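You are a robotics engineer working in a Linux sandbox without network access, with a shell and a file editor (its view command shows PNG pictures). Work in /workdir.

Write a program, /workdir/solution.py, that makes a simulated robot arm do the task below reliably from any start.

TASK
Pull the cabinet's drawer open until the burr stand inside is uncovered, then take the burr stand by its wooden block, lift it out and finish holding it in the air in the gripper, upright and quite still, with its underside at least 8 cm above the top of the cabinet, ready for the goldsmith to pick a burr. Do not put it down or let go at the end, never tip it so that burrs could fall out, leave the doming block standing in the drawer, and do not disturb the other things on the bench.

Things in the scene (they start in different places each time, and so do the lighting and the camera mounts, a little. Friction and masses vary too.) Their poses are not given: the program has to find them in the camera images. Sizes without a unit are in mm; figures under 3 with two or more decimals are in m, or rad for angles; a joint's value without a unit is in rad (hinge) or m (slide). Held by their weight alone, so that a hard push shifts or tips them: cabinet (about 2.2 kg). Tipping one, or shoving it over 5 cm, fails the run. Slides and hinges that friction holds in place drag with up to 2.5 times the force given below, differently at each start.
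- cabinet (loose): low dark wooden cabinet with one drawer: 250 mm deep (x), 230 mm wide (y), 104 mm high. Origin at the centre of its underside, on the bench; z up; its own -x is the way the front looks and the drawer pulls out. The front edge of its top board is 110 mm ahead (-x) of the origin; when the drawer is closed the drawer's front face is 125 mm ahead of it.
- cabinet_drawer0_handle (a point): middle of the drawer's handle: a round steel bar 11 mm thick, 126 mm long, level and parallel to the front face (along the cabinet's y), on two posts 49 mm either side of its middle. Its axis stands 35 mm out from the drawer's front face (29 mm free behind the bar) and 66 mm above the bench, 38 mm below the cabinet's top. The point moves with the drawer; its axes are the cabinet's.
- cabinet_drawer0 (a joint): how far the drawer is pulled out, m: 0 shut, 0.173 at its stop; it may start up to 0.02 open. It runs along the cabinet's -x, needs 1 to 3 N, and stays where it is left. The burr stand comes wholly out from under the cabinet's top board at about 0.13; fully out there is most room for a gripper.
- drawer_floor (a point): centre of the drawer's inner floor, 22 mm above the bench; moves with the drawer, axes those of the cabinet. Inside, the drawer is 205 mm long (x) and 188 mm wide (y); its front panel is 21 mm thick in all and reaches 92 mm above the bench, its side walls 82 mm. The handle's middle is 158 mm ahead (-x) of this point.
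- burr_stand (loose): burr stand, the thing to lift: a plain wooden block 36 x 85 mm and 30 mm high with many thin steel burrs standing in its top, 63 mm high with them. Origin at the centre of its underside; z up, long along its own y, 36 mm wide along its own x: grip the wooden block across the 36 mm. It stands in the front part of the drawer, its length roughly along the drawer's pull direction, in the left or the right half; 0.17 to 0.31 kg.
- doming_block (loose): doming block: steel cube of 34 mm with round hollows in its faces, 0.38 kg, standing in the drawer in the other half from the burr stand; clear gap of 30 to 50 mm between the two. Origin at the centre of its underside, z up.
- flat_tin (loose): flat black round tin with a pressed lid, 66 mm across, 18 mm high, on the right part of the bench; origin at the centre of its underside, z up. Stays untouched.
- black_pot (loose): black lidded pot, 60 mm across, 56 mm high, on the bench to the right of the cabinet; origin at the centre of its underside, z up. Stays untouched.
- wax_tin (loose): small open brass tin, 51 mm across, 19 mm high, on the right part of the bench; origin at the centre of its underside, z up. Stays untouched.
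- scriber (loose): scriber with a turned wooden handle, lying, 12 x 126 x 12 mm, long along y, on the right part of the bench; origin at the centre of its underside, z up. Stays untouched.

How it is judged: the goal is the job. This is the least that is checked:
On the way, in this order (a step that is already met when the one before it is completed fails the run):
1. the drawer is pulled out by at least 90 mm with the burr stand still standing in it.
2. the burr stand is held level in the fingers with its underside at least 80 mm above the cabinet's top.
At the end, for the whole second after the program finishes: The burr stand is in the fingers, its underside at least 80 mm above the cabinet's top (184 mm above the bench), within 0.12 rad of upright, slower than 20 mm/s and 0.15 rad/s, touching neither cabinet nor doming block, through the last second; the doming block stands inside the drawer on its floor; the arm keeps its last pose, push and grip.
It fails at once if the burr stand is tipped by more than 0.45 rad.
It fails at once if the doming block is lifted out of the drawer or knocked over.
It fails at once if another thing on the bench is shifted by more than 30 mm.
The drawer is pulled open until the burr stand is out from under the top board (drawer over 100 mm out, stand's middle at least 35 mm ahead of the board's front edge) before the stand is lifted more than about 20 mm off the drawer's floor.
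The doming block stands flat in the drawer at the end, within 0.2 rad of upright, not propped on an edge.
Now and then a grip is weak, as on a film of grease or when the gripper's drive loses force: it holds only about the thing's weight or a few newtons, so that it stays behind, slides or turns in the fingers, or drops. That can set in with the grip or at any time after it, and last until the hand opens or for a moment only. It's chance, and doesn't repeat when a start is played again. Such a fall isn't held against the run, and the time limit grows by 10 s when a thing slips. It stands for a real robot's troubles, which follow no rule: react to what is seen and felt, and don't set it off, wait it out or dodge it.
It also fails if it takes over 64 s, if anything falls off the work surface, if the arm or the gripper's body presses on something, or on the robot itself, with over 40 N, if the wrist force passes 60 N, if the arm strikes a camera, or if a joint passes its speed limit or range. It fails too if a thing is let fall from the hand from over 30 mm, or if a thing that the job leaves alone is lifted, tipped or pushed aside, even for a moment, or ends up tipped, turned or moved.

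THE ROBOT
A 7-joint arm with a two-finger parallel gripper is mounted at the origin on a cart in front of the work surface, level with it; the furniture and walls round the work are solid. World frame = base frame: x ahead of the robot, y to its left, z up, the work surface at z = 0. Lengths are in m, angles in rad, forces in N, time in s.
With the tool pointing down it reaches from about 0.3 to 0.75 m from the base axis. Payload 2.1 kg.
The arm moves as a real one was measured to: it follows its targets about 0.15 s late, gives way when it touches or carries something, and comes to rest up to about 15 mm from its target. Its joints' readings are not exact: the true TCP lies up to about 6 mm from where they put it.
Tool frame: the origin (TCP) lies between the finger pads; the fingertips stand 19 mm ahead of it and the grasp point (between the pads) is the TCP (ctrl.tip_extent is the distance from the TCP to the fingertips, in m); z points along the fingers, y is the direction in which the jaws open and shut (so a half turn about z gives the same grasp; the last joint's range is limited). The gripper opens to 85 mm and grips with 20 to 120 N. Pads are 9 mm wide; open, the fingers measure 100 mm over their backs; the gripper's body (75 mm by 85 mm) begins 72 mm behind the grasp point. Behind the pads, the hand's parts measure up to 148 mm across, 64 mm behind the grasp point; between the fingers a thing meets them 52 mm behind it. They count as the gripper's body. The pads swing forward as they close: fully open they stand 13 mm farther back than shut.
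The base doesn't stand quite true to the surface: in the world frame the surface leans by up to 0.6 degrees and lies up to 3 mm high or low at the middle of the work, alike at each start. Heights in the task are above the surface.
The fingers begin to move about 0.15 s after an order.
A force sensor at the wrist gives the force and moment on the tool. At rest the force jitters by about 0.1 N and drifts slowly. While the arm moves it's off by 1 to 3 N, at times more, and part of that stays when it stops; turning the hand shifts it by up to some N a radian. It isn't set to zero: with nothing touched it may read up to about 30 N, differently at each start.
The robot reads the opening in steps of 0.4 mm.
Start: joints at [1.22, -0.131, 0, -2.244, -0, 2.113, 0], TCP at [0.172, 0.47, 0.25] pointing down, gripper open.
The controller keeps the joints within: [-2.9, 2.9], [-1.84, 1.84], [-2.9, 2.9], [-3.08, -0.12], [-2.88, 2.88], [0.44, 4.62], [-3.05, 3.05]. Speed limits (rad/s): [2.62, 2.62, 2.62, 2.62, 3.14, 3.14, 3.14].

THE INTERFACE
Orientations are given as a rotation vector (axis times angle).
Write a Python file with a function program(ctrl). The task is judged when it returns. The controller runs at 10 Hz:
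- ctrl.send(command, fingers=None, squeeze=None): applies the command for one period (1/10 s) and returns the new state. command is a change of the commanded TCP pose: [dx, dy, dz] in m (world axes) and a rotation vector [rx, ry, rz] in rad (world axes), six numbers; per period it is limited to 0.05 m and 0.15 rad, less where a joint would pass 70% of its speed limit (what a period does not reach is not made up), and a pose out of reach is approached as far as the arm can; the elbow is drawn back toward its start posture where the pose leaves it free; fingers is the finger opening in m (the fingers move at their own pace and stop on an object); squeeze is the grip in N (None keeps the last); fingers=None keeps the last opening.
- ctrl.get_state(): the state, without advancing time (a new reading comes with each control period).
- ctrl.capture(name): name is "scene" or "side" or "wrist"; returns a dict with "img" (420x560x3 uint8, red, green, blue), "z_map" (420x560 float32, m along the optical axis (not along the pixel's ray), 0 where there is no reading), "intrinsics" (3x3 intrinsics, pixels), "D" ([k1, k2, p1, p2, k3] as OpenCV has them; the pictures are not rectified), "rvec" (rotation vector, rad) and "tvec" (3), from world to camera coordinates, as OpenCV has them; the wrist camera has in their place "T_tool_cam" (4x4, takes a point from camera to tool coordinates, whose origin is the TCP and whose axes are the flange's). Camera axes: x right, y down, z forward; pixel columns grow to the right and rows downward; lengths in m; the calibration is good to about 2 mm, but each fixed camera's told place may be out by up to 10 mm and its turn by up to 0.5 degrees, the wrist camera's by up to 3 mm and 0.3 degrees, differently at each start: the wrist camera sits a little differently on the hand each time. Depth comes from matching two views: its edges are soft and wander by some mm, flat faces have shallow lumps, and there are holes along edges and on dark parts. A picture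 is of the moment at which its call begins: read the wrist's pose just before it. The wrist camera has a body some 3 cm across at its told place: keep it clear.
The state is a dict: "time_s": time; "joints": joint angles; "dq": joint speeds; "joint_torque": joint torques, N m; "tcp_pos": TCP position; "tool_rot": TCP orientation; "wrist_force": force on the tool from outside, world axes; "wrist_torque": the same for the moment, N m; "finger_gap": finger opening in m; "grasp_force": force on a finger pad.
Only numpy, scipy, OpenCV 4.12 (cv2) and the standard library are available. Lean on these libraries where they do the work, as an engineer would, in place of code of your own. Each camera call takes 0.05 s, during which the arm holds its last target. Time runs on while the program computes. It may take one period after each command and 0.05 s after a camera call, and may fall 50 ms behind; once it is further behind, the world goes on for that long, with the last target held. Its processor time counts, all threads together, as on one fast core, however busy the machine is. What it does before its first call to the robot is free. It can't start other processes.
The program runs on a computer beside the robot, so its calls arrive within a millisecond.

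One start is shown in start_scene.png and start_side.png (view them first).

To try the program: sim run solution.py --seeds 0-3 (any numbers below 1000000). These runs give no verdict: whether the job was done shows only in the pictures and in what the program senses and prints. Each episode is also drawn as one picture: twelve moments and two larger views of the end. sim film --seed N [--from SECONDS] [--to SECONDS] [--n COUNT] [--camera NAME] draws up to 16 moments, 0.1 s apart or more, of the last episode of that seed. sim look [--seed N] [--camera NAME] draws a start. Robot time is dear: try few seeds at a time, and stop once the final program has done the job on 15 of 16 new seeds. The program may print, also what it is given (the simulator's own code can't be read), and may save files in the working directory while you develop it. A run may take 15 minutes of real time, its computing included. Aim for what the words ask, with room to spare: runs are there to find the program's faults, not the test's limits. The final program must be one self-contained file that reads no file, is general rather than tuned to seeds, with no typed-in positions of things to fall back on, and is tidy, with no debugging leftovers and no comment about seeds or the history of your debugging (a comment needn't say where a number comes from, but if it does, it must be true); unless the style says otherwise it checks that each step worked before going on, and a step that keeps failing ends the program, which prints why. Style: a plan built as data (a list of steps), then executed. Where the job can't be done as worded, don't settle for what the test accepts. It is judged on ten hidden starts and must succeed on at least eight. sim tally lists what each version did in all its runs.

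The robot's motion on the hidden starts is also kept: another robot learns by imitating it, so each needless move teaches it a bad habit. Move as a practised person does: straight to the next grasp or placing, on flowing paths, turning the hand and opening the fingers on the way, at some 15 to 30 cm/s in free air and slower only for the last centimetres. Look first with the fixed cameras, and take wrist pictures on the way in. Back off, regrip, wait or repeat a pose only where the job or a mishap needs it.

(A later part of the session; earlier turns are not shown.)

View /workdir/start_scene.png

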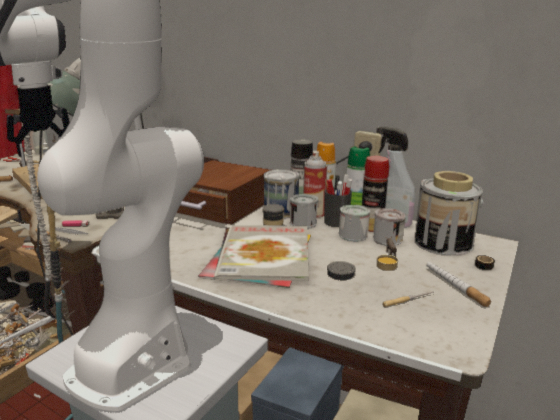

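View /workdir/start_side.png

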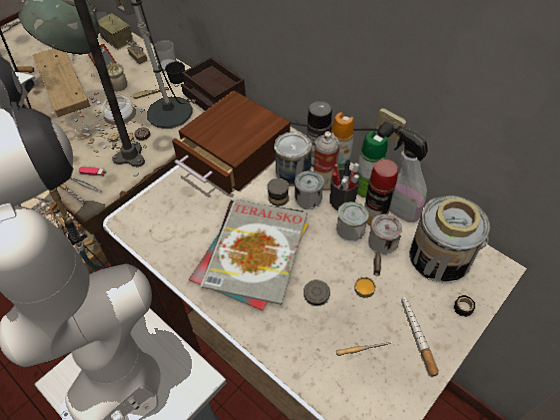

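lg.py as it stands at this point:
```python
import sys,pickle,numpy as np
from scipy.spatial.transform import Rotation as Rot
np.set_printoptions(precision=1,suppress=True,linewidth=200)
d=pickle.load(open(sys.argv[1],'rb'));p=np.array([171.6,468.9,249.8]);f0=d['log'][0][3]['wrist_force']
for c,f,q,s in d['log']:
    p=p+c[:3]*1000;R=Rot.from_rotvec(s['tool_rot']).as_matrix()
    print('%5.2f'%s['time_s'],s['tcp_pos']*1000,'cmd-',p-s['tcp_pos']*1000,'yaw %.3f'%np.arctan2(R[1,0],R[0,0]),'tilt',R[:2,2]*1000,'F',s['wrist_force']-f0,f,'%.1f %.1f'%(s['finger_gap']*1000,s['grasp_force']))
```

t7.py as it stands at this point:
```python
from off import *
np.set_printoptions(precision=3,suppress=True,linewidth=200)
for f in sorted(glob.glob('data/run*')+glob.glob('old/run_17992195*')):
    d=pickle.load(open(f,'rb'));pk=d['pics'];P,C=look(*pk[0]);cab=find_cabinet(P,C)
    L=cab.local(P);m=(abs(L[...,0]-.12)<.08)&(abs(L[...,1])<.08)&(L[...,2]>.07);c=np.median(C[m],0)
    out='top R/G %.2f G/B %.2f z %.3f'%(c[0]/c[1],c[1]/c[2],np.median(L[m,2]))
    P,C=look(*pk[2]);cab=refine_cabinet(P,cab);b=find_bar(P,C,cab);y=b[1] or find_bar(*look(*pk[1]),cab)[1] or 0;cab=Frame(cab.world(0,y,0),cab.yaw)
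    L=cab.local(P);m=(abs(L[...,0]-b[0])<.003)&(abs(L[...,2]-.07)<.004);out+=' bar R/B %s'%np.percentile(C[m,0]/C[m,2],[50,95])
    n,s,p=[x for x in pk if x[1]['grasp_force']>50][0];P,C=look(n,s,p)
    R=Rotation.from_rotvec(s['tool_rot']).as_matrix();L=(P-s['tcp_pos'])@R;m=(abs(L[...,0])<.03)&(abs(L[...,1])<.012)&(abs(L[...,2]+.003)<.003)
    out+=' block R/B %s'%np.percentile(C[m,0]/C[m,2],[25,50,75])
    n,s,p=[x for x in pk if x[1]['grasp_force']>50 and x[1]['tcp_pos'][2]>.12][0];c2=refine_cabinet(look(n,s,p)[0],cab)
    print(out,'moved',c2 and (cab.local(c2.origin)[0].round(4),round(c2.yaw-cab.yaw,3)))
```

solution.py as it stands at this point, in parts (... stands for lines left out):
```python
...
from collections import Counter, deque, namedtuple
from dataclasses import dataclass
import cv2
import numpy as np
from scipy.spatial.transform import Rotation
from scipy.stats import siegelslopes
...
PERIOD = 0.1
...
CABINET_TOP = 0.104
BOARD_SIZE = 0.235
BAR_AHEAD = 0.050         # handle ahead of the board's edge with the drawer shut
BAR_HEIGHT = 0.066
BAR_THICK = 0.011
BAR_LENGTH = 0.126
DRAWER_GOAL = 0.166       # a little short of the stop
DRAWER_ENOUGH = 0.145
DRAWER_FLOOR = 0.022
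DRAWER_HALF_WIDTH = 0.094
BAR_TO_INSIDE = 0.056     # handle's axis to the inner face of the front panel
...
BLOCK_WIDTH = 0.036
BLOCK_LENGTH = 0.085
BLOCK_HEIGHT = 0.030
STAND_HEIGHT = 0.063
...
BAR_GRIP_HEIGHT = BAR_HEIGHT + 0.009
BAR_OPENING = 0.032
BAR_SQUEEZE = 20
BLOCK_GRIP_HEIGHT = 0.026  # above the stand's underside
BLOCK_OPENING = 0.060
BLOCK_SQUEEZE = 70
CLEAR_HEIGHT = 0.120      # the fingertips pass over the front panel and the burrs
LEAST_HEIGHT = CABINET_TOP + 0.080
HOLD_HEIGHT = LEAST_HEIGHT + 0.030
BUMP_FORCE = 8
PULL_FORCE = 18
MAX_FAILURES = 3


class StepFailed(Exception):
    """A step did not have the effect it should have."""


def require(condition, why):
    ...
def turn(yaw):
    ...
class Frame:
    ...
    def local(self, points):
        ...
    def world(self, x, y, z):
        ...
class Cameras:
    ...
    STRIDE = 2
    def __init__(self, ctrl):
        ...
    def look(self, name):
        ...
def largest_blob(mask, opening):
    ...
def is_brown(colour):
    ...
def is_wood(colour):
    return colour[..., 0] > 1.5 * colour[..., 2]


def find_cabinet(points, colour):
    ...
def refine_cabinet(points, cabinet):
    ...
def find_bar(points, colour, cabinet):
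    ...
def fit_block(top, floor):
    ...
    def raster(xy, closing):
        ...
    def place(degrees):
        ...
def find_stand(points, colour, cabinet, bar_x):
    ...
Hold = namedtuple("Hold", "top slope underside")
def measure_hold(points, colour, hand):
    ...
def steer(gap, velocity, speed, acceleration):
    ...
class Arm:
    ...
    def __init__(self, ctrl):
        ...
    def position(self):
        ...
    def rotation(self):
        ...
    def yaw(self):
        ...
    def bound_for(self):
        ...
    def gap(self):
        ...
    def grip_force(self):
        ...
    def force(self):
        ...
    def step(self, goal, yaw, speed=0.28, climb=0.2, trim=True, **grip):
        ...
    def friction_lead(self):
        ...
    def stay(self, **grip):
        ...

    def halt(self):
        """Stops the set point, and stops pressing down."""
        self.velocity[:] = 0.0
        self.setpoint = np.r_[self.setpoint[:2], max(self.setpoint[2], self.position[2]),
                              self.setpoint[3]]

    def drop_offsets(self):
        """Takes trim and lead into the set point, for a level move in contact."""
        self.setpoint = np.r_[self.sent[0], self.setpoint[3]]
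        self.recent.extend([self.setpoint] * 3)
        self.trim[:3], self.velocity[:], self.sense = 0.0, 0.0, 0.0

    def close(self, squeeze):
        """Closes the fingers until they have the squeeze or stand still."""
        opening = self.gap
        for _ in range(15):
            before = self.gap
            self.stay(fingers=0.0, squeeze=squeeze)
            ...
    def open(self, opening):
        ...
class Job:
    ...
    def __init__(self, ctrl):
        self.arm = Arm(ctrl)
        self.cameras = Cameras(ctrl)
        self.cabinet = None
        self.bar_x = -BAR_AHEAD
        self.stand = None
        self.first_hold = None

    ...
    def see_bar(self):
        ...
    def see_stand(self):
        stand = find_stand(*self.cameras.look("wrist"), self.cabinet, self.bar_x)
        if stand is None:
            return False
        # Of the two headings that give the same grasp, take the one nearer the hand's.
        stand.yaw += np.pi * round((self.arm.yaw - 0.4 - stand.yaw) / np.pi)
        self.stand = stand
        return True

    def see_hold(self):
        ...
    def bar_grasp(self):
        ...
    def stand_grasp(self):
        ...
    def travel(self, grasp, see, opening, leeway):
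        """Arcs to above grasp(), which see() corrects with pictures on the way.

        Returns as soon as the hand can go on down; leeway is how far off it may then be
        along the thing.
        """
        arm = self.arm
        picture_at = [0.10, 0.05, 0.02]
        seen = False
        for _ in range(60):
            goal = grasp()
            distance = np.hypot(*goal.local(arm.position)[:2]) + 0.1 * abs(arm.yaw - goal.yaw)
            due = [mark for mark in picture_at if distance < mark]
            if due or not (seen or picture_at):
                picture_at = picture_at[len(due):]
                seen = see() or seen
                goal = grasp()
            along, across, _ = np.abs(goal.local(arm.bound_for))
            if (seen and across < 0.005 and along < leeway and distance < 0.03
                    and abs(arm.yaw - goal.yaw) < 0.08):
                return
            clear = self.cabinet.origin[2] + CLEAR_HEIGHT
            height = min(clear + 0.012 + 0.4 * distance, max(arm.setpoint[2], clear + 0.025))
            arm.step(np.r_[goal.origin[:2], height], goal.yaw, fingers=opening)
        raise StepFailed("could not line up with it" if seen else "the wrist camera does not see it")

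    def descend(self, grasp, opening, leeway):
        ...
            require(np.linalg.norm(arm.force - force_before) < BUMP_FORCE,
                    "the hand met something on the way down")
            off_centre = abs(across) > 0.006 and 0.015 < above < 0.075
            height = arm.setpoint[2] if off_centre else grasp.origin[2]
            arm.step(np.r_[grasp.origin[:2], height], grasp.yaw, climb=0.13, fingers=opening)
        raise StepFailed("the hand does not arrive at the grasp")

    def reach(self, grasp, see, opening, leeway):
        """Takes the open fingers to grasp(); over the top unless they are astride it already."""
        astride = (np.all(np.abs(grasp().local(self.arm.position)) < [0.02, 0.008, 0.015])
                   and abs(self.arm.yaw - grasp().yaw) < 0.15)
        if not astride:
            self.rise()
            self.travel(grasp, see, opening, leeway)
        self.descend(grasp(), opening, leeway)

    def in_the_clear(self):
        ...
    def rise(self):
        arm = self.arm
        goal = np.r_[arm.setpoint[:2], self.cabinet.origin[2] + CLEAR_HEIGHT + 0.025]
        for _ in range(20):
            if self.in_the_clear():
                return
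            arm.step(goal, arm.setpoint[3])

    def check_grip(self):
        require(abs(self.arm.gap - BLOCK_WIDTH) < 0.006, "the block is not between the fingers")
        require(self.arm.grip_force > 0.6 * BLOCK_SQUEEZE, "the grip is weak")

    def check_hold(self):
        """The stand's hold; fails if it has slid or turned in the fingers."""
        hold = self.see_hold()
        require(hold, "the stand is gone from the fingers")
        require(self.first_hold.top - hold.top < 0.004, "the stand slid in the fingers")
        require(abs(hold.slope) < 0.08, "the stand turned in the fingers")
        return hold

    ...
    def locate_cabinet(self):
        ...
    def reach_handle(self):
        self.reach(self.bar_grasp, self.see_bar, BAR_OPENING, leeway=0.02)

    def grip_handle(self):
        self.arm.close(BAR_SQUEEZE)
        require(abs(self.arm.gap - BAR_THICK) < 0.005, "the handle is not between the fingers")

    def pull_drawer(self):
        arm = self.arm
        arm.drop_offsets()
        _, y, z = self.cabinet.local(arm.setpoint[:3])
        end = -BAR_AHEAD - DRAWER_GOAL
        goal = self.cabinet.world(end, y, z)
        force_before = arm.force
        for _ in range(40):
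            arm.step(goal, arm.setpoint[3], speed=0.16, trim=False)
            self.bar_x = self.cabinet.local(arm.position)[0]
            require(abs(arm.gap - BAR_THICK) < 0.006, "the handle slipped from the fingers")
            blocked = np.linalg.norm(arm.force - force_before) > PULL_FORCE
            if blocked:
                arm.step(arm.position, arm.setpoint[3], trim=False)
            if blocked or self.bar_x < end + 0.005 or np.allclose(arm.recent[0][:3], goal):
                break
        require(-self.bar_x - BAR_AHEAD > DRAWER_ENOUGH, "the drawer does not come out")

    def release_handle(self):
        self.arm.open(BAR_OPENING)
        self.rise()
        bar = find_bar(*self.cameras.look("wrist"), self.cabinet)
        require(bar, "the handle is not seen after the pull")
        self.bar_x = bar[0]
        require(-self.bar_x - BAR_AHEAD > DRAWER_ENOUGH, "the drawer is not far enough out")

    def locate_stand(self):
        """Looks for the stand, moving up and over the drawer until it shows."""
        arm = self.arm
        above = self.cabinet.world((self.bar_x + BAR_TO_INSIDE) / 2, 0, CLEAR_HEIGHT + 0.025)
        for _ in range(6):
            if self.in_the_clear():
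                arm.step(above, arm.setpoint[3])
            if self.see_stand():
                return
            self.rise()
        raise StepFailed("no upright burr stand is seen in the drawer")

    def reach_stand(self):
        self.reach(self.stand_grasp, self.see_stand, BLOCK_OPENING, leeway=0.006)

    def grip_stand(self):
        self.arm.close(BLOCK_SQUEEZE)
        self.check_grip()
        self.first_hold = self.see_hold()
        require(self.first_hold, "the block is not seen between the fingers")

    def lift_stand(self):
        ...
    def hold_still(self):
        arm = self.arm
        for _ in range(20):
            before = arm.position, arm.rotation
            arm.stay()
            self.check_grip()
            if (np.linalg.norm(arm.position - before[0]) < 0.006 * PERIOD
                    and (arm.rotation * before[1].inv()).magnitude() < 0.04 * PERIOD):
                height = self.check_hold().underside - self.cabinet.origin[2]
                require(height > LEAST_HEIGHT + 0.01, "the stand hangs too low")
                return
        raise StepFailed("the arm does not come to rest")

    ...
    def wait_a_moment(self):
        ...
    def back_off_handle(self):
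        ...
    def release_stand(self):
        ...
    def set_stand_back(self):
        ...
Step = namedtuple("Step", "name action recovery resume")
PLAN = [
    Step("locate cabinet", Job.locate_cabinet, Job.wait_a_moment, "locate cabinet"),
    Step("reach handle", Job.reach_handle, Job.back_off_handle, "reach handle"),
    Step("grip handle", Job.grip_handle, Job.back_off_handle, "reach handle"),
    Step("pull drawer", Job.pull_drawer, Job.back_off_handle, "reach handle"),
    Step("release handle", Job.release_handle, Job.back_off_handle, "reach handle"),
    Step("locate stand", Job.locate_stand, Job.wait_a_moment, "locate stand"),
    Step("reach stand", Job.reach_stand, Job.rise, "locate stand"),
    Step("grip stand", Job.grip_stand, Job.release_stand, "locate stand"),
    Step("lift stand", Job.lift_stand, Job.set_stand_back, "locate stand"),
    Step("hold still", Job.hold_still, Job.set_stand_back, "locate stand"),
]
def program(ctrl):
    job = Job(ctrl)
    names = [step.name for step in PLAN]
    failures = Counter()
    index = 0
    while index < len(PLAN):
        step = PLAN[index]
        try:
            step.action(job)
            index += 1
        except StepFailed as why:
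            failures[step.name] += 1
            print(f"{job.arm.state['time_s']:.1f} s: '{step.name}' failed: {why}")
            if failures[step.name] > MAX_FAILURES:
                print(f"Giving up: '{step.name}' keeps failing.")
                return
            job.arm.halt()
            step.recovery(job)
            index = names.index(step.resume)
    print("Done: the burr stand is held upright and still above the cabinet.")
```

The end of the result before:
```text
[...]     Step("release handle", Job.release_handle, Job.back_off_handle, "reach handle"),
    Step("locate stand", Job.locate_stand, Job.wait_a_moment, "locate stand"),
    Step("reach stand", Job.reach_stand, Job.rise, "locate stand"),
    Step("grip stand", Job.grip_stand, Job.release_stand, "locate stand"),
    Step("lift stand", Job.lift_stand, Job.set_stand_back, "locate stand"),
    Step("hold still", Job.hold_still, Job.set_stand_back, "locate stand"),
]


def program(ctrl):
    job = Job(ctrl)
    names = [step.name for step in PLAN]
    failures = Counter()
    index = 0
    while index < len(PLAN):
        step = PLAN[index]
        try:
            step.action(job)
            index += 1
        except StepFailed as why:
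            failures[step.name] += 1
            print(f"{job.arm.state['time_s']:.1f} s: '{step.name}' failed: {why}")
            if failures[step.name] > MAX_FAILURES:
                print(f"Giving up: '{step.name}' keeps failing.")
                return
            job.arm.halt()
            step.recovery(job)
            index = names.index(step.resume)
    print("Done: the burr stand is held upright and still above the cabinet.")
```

```bash
cd /workdir; python3 - <<'E'
s=open('solution.py').read()
def rep(a,b):
    global s
    assert a in s,a
    s=s.replace(a,b)
def between(a,b,new):
    global s
    i=s.index(a);j=s.index(b,i);s=s[:i]+new+s[j:]
rep("> 1.5 * colour[..., 2]","> 1.42 * colour[..., 2]")
between("    def drop_offsets","    def close",'''    def drop_offsets(self):
        """Starts afresh from where the TCP is, without trim or lead, for a move in contact."""
        self.setpoint = np.r_[self.position, self.setpoint[3]]
        self.recent.extend([self.setpoint] * 3)
        self.trim[:3], self.velocity[:], self.sense = 0.0, 0.0, 0.0

''')
rep("PULL_FORCE = 18\n","PULL_FORCE = 18\nSIDE_YIELD = 0.0003       # m per N and period that the pulling hand gives way sideways\n")
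rep("        self.first_hold = None\n","        self.free_force = None\n        self.first_hold = None\n")
rep("        self.arm.close(BAR_SQUEEZE)\n","        self.free_force = self.arm.force\n        self.arm.close(BAR_SQUEEZE)\n")
between("    def pull_drawer","    def reach_stand",'''    def pull_drawer(self):
        """Pulls along the slide, giving way sideways so that the cabinet is not turned."""
        arm = self.arm
        arm.drop_offsets()
        _, y, z = self.cabinet.local(arm.position)
        end = -BAR_AHEAD - DRAWER_GOAL
        goal = self.cabinet.world(end, y, z)
        sideways = turn(self.cabinet.yaw)[:, 1]
        for _ in range(40):
            arm.step(goal, arm.setpoint[3], speed=0.16, trim=False)
            self.bar_x = self.cabinet.local(arm.position)[0]
            require(abs(arm.gap - BAR_THICK) < 0.006, "the handle slipped from the fingers")
            load = arm.force - self.free_force
            arm.trim[:3] = np.clip(arm.trim[:3] + SIDE_YIELD * (load @ sideways) * sideways,
                                   -0.008, 0.008)
            if np.linalg.norm(load) > PULL_FORCE:
                arm.drop_offsets()
                break
            if self.bar_x < end + 0.005 or np.allclose(arm.recent[0][:3], goal):
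                break
        require(-self.bar_x - BAR_AHEAD > DRAWER_ENOUGH, "the drawer does not come out")

    def release_handle(self):
        self.arm.open(BAR_OPENING)
        bar = find_bar(*self.cameras.look("wrist"), self.cabinet)
        require(bar, "the handle is not seen after the pull")
        self.bar_x = bar[0]
        require(-self.bar_x - BAR_AHEAD > DRAWER_ENOUGH, "the drawer is not far enough out")

    def locate_stand(self):
        """Looks for the stand, moving up and over the drawer until it shows."""
        above = self.cabinet.world((self.bar_x + BAR_TO_INSIDE) / 2, 0, CLEAR_HEIGHT + 0.025)
        for _ in range(8):
            if self.see_stand():
                return
            if self.in_the_clear():
                self.arm.step(above, self.arm.setpoint[3])
            else:
                self.rise()
        raise StepFailed("no upright burr stand is seen in the drawer")

''')
rep('''            hold = self.see_hold()
            if hold is None or arm''','''            hold = self.see_hold()
            if hold is None and self.grips_block():
                top = self.first_hold.top
                hold = Hold(top, 0.0, arm.position[2] + top - BLOCK_HEIGHT)
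            if hold is None or arm''')
between("    def check_grip","    def check_hold",'''    def grips_block(self):
        return (abs(self.arm.gap - BLOCK_WIDTH) < 0.006
                and self.arm.grip_force > 0.6 * BLOCK_SQUEEZE)

    def check_grip(self):
        require(self.grips_block(), f"no firm grip on the block ({self.arm.grip_force:.0f} N "
                                    f"at an opening of {1000 * self.arm.gap:.0f} mm)")

''')
rep('''                height = self.check_hold().underside - self.cabinet.origin[2]
                require(height > LEAST_HEIGHT + 0.01, "the stand hangs too low")
''','''                hold = self.check_hold()
                height = hold.underside - self.cabinet.origin[2]
                require(height > LEAST_HEIGHT + 0.01, "the stand hangs too low")
                print(f"Holding the stand {1000 * (height - CABINET_TOP):.0f} mm above the cabinet,"
                      f" {abs(hold.slope):.3f} rad off level lengthwise;"
                      f" drawer {1000 * (-self.bar_x - BAR_AHEAD):.0f} mm out.")
''')
rep('''    print("Done: the burr stand is held upright and still above the cabinet.")\n''','')
rep("# Of the two headings that give the same grasp, take the one nearer the hand's.","# Of the two headings that give the same grasp, take the one nearer the hand's;\n        # a quarter turn goes clockwise, which keeps the last joint in mid-range.")
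rep("    def reach(self, grasp","    def reach(self, grasp")
rep('''        raise StepFailed("could not line up with it" if seen else "the wrist camera does not see it")''','''        raise StepFailed("could not line up" if seen else "the wrist camera does not see it")''')
open('solution.py','w').write(s)
E
mv data/run* old/; sed -i "s/+glob.glob('old\/run_17992195\*')//" t7.py; cat solution.py rec.py > dev.py; sim run dev.py --seeds 5,9,11 | grep -v "see_hold\|see_bar"; python3 t7.py;  python3 lg.py $(ls data/run* | head -1) | awk '$1>2.6&&$1<7.4'
```

```text
seed 5: ran (14.4 s)
  peaks (forces smoothed over 0.04 s; joint_speed as a share of its limit): {'wrist_N': 7.81, 'joint_speed': 0.32}
  printed:
      descend 82:+11 74:+5 61:+0 47:-1 33:-1 20:-1 8:-1 1:-1 along 1
      4.75 see_stand ([-0.0949, 0.0409, 0.0216], 1.4312, 'bar', -0.2145, 'room', 0.0636)
      5.75 see_stand ([-0.0938, 0.0417, 0.022], 1.4312, 'bar', -0.2145, 'room', 0.0647)
      6.00 see_stand ([-0.0941, 0.0409, 0.022], 1.4486, 'bar', -0.2145, 'room', 0.0644)
      descend 97:+10 95:+5 87:+1 72:+1 56:+1 42:+1 29:+0 18:+0 7:+0 0:+0 along -1
    8.6 s: 'lift stand' failed: the stand slid in the fingers
      10.45 see_stand ([-0.0947, 0.0411, 0.0211], 1.4312, 'bar', -0.2145, 'room', 0.0638)
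      descend 6:-3 5:-3 along 1
    Holding the stand 103 mm above the cabinet, 0.006 rad off level lengthwise; drawer 164 mm out.
    saved data/run_1799220287_2501638.pkl
seed 9: ran (11.1 s)
  peaks (forces smoothed over 0.04 s; joint_speed as a share of its limit): {'wrist_N': 7.97, 'joint_speed': 0.38}
  printed:
      descend 75:-1 67:-4 55:-4 41:-2 27:-1 14:-0 4:-0 along -0
      4.60 see_stand False
      5.10 see_stand ([-0.078, -0.0368, 0.0221], 1.5708, 'bar', -0.2139, 'room', 0.0798)
      5.65 see_stand ([-0.0776, -0.039, 0.022], 1.5708, 'bar', -0.2139, 'room', 0.0803)
      5.90 see_stand ([-0.0777, -0.0391, 0.0217], 1.5708, 'bar', -0.2139, 'room', 0.0802)
      6.15 see_stand ([-0.0781, -0.04, 0.0216], 1.5708, 'bar', -0.2139, 'room', 0.0798)
      descend 86:+2 83:+1 76:+1 63:+1 47:+0 32:-0 19:-1 8:-1 1:-1 along -1
    Holding the stand 105 mm above the cabinet, 0.008 rad off level lengthwise; drawer 164 mm out.
    saved data/run_1799220283_6120458.pkl
seed 11: ran (10.9 s)
  peaks (forces smoothed over 0.04 s; joint_speed as a share of its limit): {'wrist_N': 7.44, 'joint_speed': 0.39}
  printed:
      descend 74:+3 65:-1 54:-2 41:-2 27:-2 13:-2 3:-2 along -0
      4.80 see_stand ([-0.0912, -0.0364, 0.022], 1.4661, 'bar', -0.2151, 'room', 0.0679)
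      5.80 see_stand ([-0.0905, -0.0363, 0.0225], 1.4486, 'bar', -0.2151, 'room', 0.0686)
      5.95 see_stand ([-0.0901, -0.0369, 0.0225], 1.4486, 'bar', -0.2151, 'room', 0.069)
      descend 97:+13 95:+5 86:+0 72:+0 56:+0 42:+0 29:+0 17:-0 7:-0 0:-0 along -2
    Holding the stand 104 mm above the cabinet, 0.011 rad off level lengthwise; drawer 165 mm out.
    saved data/run_1799220281_9120975.pkl
seed 5 drawn, picture: /workdir/pics/film_28_5.png
seed 9 drawn, picture: /workdir/pics/film_28_9.png
seed 11 drawn, picture: /workdir/pics/film_28_11.png
3 run
top R/G 1.61 G/B 1.56 z 0.111 bar R/B [1.074 1.119] block R/B [1.759 1.786 1.822] moved (np.float64(-0.0003), np.float64(0.008))
top R/G 1.75 G/B 1.58 z 0.092 bar R/B [1.045 1.06 ] block R/B [1.771 1.806 1.848] moved (np.float64(-0.0001), np.float64(0.007))
top R/G 1.77 G/B 1.81 z 0.107 bar R/B [1.104 1.122] block R/B [1.868 1.917 1.969] moved (np.float64(-0.0011), np.float64(0.006))
 2.70 [560.6 328.8  79.7] cmd- [ 1.9  4.2 -3.5] yaw 1.567 tilt [ -9.  -27.2] F [ 1.1  0.1 -0.1] 0.032 32.0 0.0
 2.80 [560.4 329.   75. ] cmd- [1.8 3.8 1.3] yaw 1.566 tilt [ -9.1 -24.9] F [ 1.3 -0.4 -0.4] 0.0 32.0 0.0
 2.90 [560.7 329.6  74.7] cmd- [1.6 3.2 1.6] yaw 1.566 tilt [ -8.5 -21.2] F [1.  0.  0.7] 0.0 26.1 0.0
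 3.00 [560.8 330.1  74.5] cmd- [1.4 2.7 1.7] yaw 1.565 tilt [ -8.8 -18.3] F [0.5 0.1 1.2] 0.0 11.0 0.7
 3.10 [560.8 330.2  74.5] cmd- [1.5 2.6 1.7] yaw 1.565 tilt [-10.1 -16.2] F [ 0.2 -1.1  2.3] 0.0 9.2 22.0
 3.20 [560.7 330.2  74.5] cmd- [-6.7  0.1  0. ] yaw 1.564 tilt [-11.4 -14.1] F [ 0.3 -1.6  3. ] None 9.2 22.1
 3.30 [560.4 330.2  74.3] cmd- [-19.8  -0.2   0.2] yaw 1.563 tilt [-11.1 -11.4] F [ 3.5 -1.7  4.4] None 9.2 22.2
 3.40 [556.3 330.3  74.3] cmd- [-31.7  -0.6   0.3] yaw 1.565 tilt [-9.4 -7.2] F [ 4.9 -2.4  5.6] None 9.2 22.3
 3.50 [544.8 330.6  74.3] cmd- [-36.3  -1.3   0.3] yaw 1.568 tilt [-12.9  -4.6] F [ 4.5 -3.1  6.6] None 9.2 22.4
 3.60 [528.3 330.9  74.3] cmd- [-35.8  -2.3   0.3] yaw 1.570 tilt [-18.4  -3.5] F [ 3.7 -3.4  5.9] None 9.2 22.3
 3.70 [510.3 331.3  74.3] cmd- [-33.8  -3.4   0.2] yaw 1.571 tilt [-22.2  -3.2] F [ 2.6 -1.7  5.6] None 9.2 22.3
 3.80 [492.5 331.6  74.3] cmd- [-32.   -4.    0.2] yaw 1.572 tilt [-23.7  -2.4] F [ 2.9 -1.7  4.3] None 9.2 22.3
 3.90 [475.6 332.   74.3] cmd- [-31.1  -4.6   0.2] yaw 1.572 tilt [-23.7  -1.2] F [ 3.5 -0.9  4.2] None 9.2 22.3
 4.00 [459.1 332.4  74.3] cmd- [-30.7  -5.    0.2] yaw 1.572 tilt [-23.2  -0.1] F [ 3.8 -0.6  5.3] None 9.2 22.3
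 4.10 [442.9 332.8  74.4] cmd- [-29.9  -5.3   0.2] yaw 1.572 tilt [-22.7   0.7] F [ 3.4 -1.1  4.7] None 9.2 22.3
 4.20 [426.9 333.1  74.4] cmd- [-24.9  -5.9   0.2] yaw 1.572 tilt [-22.2   1.1] F [2.2 0.2 3.9] None 9.2 22.3
 4.30 [412.4 333.4  74.4] cmd- [-16.8  -6.    0.1] yaw 1.572 tilt [-21.8   1.8] F [1.7 1.  2.6] None 9.2 22.2
 4.40 [401.8 333.6  74.5] cmd- [-7.6 -5.8  0.1] yaw 1.572 tilt [-20.8   3.4] F [1.7 1.6 3.3] None 9.2 22.1
 4.50 [396.6 332.8  74.5] cmd- [-2.3 -4.6  0. ] yaw 1.571 tilt [-19.6   4.3] F [1.3 1.  2.6] None 9.2 22.1
 4.60 [395.7 332.1  74.5] cmd- [-1.5 -3.6  0. ] yaw 1.571 tilt [-17.8   5. ] F [2.2 0.7 2.7] 0.032 9.2 22.0
 4.70 [395.6 332.   74.3] cmd- [-1.3 -3.4  0.2] yaw 1.570 tilt [-17.9   4.7] F [1.5 0.1 0.3] 0.032 15.1 0.0
 4.80 [393.8 330.4  72.8] cmd- [ 0.4 -1.9  1.8] yaw 1.570 tilt [-21.    1.8] F [1.  0.1 0.3] 0.032 30.2 0.0
 5.00 [393.  329.6  72. ] cmd- [-2.2 -3.7 10. ] yaw 1.570 tilt [-22.3  -0. ] F [ 1.  -0.2  0.2] None 32.0 0.0
 5.10 [393.4 329.8  73.4] cmd- [-5.  -5.6 23.6] yaw 1.569 tilt [-20.    1.3] F [ 0.5 -0.3 -0.6] None 32.0 0.0
 5.20 [395.2 331.4  81. ] cmd- [-7.4 -7.3 35.8] yaw 1.568 tilt [-9.5  9.3] F [ 1.1  0.2 -1.3] None 32.0 0.0
 5.30 [396.5 332.9  97.2] cmd- [-8.1 -7.9 34.5] yaw 1.566 tilt [-0.4 17.4] F [ 0.8 -0.1 -0.5] None 32.0 0.0
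 5.40 [395.8 333.2 118. ] cmd- [-0.6 -9.5 23.5] yaw 1.563 tilt [ 4.4 23.6] F [1.  0.  1.1] 0.06 32.0 0.0
 5.50 [395.7 332.4 136. ] cmd- [ 13.1 -12.2  10.2] yaw 1.542 tilt [ 7.8 28.7] F [0.2 0.4 1.3] 0.06 37.9 0.0
 5.60 [401.7 329.  146.6] cmd- [ 27.1 -14.2  -0.3] yaw 1.507 tilt [11.5 31.3] F [-1.2  0.   1.6] 0.06 53.0 0.0
 5.70 [416.  321.4 151. ] cmd- [ 37.7 -14.3  -4.7] yaw 1.475 tilt [16.3 32.7] F [-1.2 -1.2  0.3] 0.06 60.0 0.0
 5.80 [437.4 311.2 152.4] cmd- [ 36.9 -10.6  -6.2] yaw 1.446 tilt [22.6 32. ] F [ 0.1 -1.5  0.2] 0.06 60.0 0.0
 5.95 [470.6 298.1 150.2] cmd- [20.2 -2.6 -4. ] yaw 1.429 tilt [27.  24.9] F [ 2.1 -1.4  0.2] 0.06 60.0 0.0
 6.10 [488.7 295.  146.4] cmd- [14.6 -3.6 -0.1] yaw 1.419 tilt [24.9 17.4] F [ 0.4 -0.6  0.2] 0.06 60.0 0.0
 6.20 [496.9 294.3 145.9] cmd- [14.5 -5.4  0.3] yaw 1.418 tilt [24.4 14.8] F [-0.   0.3  0.2] 0.06 60.0 0.0
 6.30 [506.  291.3 146.8] cmd- [13.2 -1.4 -8.2] yaw 1.420 tilt [25.3 13.2] F [ 0.6 -0.5  0.2] 0.06 60.0 0.0
 6.40 [514.2 288.4 145.1] cmd- [ 10.6   4.7 -19.5] yaw 1.423 tilt [26.1 11.3] F [ 0.9 -0.8  1.2] 0.06 60.0 0.0
 6.50 [518.6 287.5 136.6] cmd- [  7.5   7.2 -24. ] yaw 1.425 tilt [19.1  4.3] F [ 0.  -0.4  0.8] 0.06 60.0 0.0
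 6.60 [518.8 288.  122.2] cmd- [  7.4   7.4 -22.6] yaw 1.429 tilt [ 3.9 -7.6] F [0.5 0.3 0.4] 0.06 60.0 0.0
 6.70 [518.7 289.5 106.5] cmd- [  7.6   6.7 -19.9] yaw 1.432 tilt [ -4.8 -15.3] F [ 0.8  0.4 -0.8] 0.06 60.0 0.0
 6.80 [518.9 290.7  92. ] cmd- [  7.5   6.  -18.5] yaw 1.435 tilt [ -7.3 -19.1] F [ 0.8  0.1 -0.7] 0.06 60.0 0.0
 6.90 [519.2 291.2  79.3] cmd- [  7.3   5.8 -18.8] yaw 1.436 tilt [ -7.7 -20.9] F [ 1.  -0.5  0.6] 0.06 60.0 0.0
 7.00 [519.7 291.3  67.5] cmd- [  6.1   5.5 -15.1] yaw 1.437 tilt [ -7.6 -21.7] F [0.8 0.2 0.3] 0.06 60.0 0.0
 7.10 [519.8 291.2  56.8] cmd- [ 4.9  5.3 -7. ] yaw 1.437 tilt [ -7.8 -22.3] F [ 0.1 -0.4 -0.1] 0.06 60.0 0.0
 7.20 [519.8 291.4  50. ] cmd- [ 4.4  5.2 -0.2] yaw 1.437 tilt [ -7.7 -22.1] F [ 0.4 -0.2 -0.4] 0.06 60.0 0.0
 7.30 [519.9 291.9  48.5] cmd- [4.3 4.7 1.2] yaw 1.437 tilt [ -7.  -20.7] F [ 0.1 -0.4  0.3] 0.0 60.0 0.0
```

```bash
cd /workdir; python3 - <<'E'
s=open('solution.py').read()
def rep(a,b):
    global s
    assert a in s,a
    s=s.replace(a,b)
rep("SIDE_YIELD = 0.0003       # m per N and period that the pulling hand gives way sideways","PULL_YIELD = 0.0003       # m per N and period that the hand gives way across the pull")
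rep("giving way sideways so that the cabinet is not turned.","giving way across it so that the cabinet stays put.")
rep("sideways = turn(self.cabinet.yaw)[:, 1]","slide = turn(self.cabinet.yaw)[:, 0]")
rep('''            arm.trim[:3] = np.clip(arm.trim[:3] + SIDE_YIELD * (load @ sideways) * sideways,
                                   -0.008, 0.008)
''','''            side_load = load - (load @ slide) * slide
            arm.trim[:3] = np.clip(arm.trim[:3] + PULL_YIELD * side_load, -0.008, 0.008)
''')
open('solution.py','w').write(s)
E
sim run solution.py --seeds 100-107
```

```text
seed 100: ran (10.9 s)
  peaks (forces smoothed over 0.04 s; joint_speed as a share of its limit): {'wrist_N': 6.53, 'joint_speed': 0.43}
  printed:
    Holding the stand 106 mm above the cabinet, 0.008 rad off level lengthwise; drawer 166 mm out.
seed 101: ran (10.9 s)
  peaks (forces smoothed over 0.04 s; joint_speed as a share of its limit): {'wrist_N': 6.64, 'joint_speed': 0.37}
  printed:
    Holding the stand 105 mm above the cabinet, 0.000 rad off level lengthwise; drawer 165 mm out.
seed 102: ran (10.7 s)
  peaks (forces smoothed over 0.04 s; joint_speed as a share of its limit): {'wrist_N': 6.61, 'joint_speed': 0.33}
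  printed:
    Holding the stand 105 mm above the cabinet, 0.003 rad off level lengthwise; drawer 165 mm out.
seed 103: ran (11.15 s)
  peaks (forces smoothed over 0.04 s; joint_speed as a share of its limit): {'wrist_N': 6.19, 'joint_speed': 0.46}
  printed:
    Holding the stand 105 mm above the cabinet, 0.008 rad off level lengthwise; drawer 167 mm out.
seed 104: ran (11.3 s)
  peaks (forces smoothed over 0.04 s; joint_speed as a share of its limit): {'wrist_N': 6.27, 'joint_speed': 0.46}
  printed:
    Holding the stand 104 mm above the cabinet, 0.010 rad off level lengthwise; drawer 164 mm out.
seed 105: ran (10.8 s, 0.1 s of it while the program computed)
  peaks (forces smoothed over 0.04 s; joint_speed as a share of its limit): {'wrist_N': 6.3, 'joint_speed': 0.38}
  printed:
    Holding the stand 105 mm above the cabinet, 0.016 rad off level lengthwise; drawer 167 mm out.
seed 106: ran (10.95 s)
  peaks (forces smoothed over 0.04 s; joint_speed as a share of its limit): {'wrist_N': 6.3, 'joint_speed': 0.38}
  printed:
    Holding the stand 105 mm above the cabinet, 0.012 rad off level lengthwise; drawer 167 mm out.
seed 107: ran (10.75 s)
  peaks (forces smoothed over 0.04 s; joint_speed as a share of its limit): {'wrist_N': 6.09, 'joint_speed': 0.46}
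  printed:
    Holding the stand 105 mm above the cabinet, 0.005 rad off level lengthwise; drawer 166 mm out.
seed 100 drawn, picture: /workdir/pics/film_36_100.png
seed 101 drawn, picture: /workdir/pics/film_36_101.png
seed 102 drawn, picture: /workdir/pics/film_36_102.png
seed 103 drawn, picture: /workdir/pics/film_36_103.png
seed 104 drawn, picture: /workdir/pics/film_36_104.png
seed 105 drawn, picture: /workdir/pics/film_36_105.png
seed 106 drawn, picture: /workdir/pics/film_36_106.png
seed 107 drawn, picture: /workdir/pics/film_36_107.png
8 run
```

```bash
cd /workdir; sim run solution.py --seeds 108-115 | grep -v drawn; python3 - <<'E'
import cv2,glob,numpy as np
ims=[]
for s in range(100,116):
    f=sorted(glob.glob(f'pics/film_*_{s}.png'))[-1];im=cv2.imread(f)[675:]
    t=np.hstack([cv2.resize(im[:,:600],(300,225)),cv2.resize(im[40:290,690:1020],(297,225))]);cv2.putText(t,str(s),(5,215),0,.6,(0,255,255),2);ims.append(t)
ims+= [np.zeros_like(ims[0])]*2
cv2.imwrite('pics/ends.png',np.vstack([np.hstack(ims[i:i+3]) for i in range(0,18,3)]))
E
sim tally | tail -15
```

View /workdir/pics/ends.png

```text
seed 108: ran (11.2 s)
  peaks (forces smoothed over 0.04 s; joint_speed as a share of its limit): {'wrist_N': 6.3, 'joint_speed': 0.42}
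  printed:
    Holding the stand 105 mm above the cabinet, 0.005 rad off level lengthwise; drawer 167 mm out.
seed 109: ran (11.59 s, 0.09 s of it while the program computed)
  peaks (forces smoothed over 0.04 s; joint_speed as a share of its limit): {'wrist_N': 6.74, 'joint_speed': 0.37}
  printed:
    Holding the stand 106 mm above the cabinet, 0.009 rad off level lengthwise; drawer 168 mm out.
seed 110: ran (11.2 s)
  peaks (forces smoothed over 0.04 s; joint_speed as a share of its limit): {'wrist_N': 6.47, 'joint_speed': 0.46}
  printed:
    Holding the stand 105 mm above the cabinet, 0.005 rad off level lengthwise; drawer 165 mm out.
seed 111: ran (10.85 s, 0.1 s of it while the program computed)
  peaks (forces smoothed over 0.04 s; joint_speed as a share of its limit): {'wrist_N': 6.41, 'joint_speed': 0.42}
  printed:
    Holding the stand 105 mm above the cabinet, 0.009 rad off level lengthwise; drawer 166 mm out.
seed 112: ran (11.45 s)
  peaks (forces smoothed over 0.04 s; joint_speed as a share of its limit): {'wrist_N': 6.6, 'joint_speed': 0.46}
  printed:
    Holding the stand 106 mm above the cabinet, 0.007 rad off level lengthwise; drawer 166 mm out.
seed 113: ran (11.0 s)
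  peaks (forces smoothed over 0.04 s; joint_speed as a share of its limit): {'wrist_N': 6.37, 'joint_speed': 0.46}
  printed:
    Holding the stand 105 mm above the cabinet, 0.008 rad off level lengthwise; drawer 166 mm out.
seed 114: ran (11.0 s)
  peaks (forces smoothed over 0.04 s; joint_speed as a share of its limit): {'wrist_N': 6.33, 'joint_speed': 0.43}
  printed:
    Holding the stand 104 mm above the cabinet, 0.012 rad off level lengthwise; drawer 167 mm out.
seed 115: ran (11.05 s)
  peaks (forces smoothed over 0.04 s; joint_speed as a share of its limit): {'wrist_N': 7.03, 'joint_speed': 0.47}
  printed:
    Holding the stand 105 mm above the cabinet, 0.005 rad off level lengthwise; drawer 165 mm out.
8 run
version 1, grab.py: 6 runs, on seeds 0-5; peak wrist force 0 N, highest fall 0 mm, largest shift of a thing to be left alone 0 mm
version 2, probe.py: 3 runs, on seeds 0-2; peak wrist force 2 N, highest fall 0 mm, largest shift of a thing to be left alone 0 mm
version 3, dev.py: 3 runs, on seeds 0-2; peak wrist force 9 N, highest fall 0 mm, largest shift of a thing to be left alone 0 mm
version 4, dev.py: 3 runs, on seeds 3-5; peak wrist force 14 N, highest fall 0 mm, largest shift of a thing to be left alone 0 mm
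version 5, dev.py: 1 runs, on seeds 6; peak wrist force 4 N, highest fall 0 mm, largest shift of a thing to be left alone 0 mm
version 6, dev.py: 1 runs, on seeds 6; peak wrist force 2 N, highest fall 0 mm, largest shift of a thing to be left alone 0 mm
version 7, dev.py: 4 runs, on seeds 4,7-9; peak wrist force 8 N, highest fall 0 mm, largest shift of a thing to be left alone 0 mm
version 8, dev2.py: 2 runs, on seeds 1,5; peak wrist force 18 N, highest fall 20 mm, largest shift of a thing to be left alone 0 mm
version 9, dev2.py: 2 runs, on seeds 5,10; peak wrist force 8 N, highest fall 20 mm, largest shift of a thing to be left alone 0 mm
version 10, dev.py: 3 runs, on seeds 5,9,11; peak wrist force 8 N, highest fall 0 mm, largest shift of a thing to be left alone 0 mm
version 11, solution.py as it stands: 16 runs, on seeds 100-115; peak wrist force 7 N, highest fall 0 mm, largest shift of a thing to be left alone 0 mm
```

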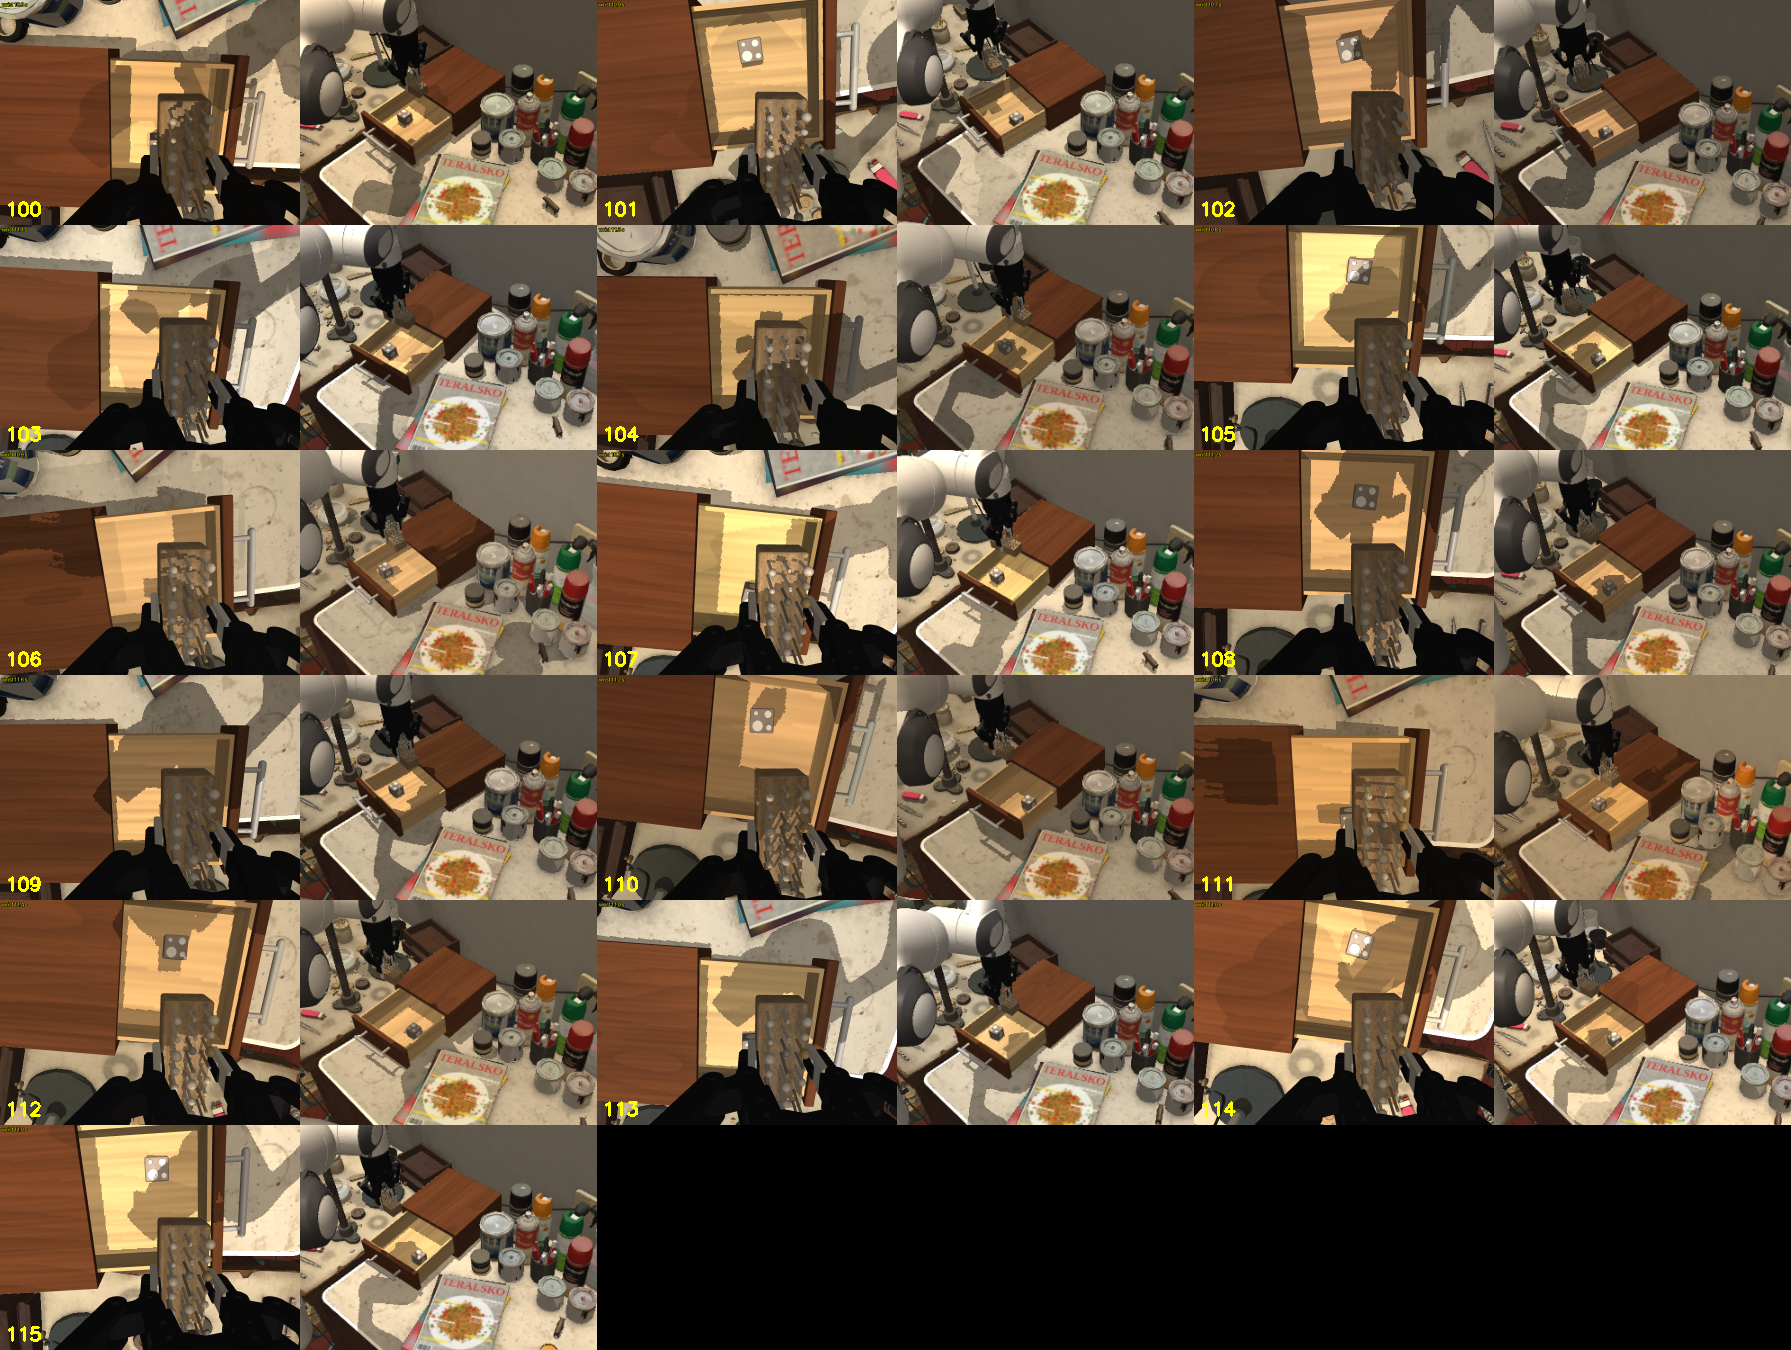

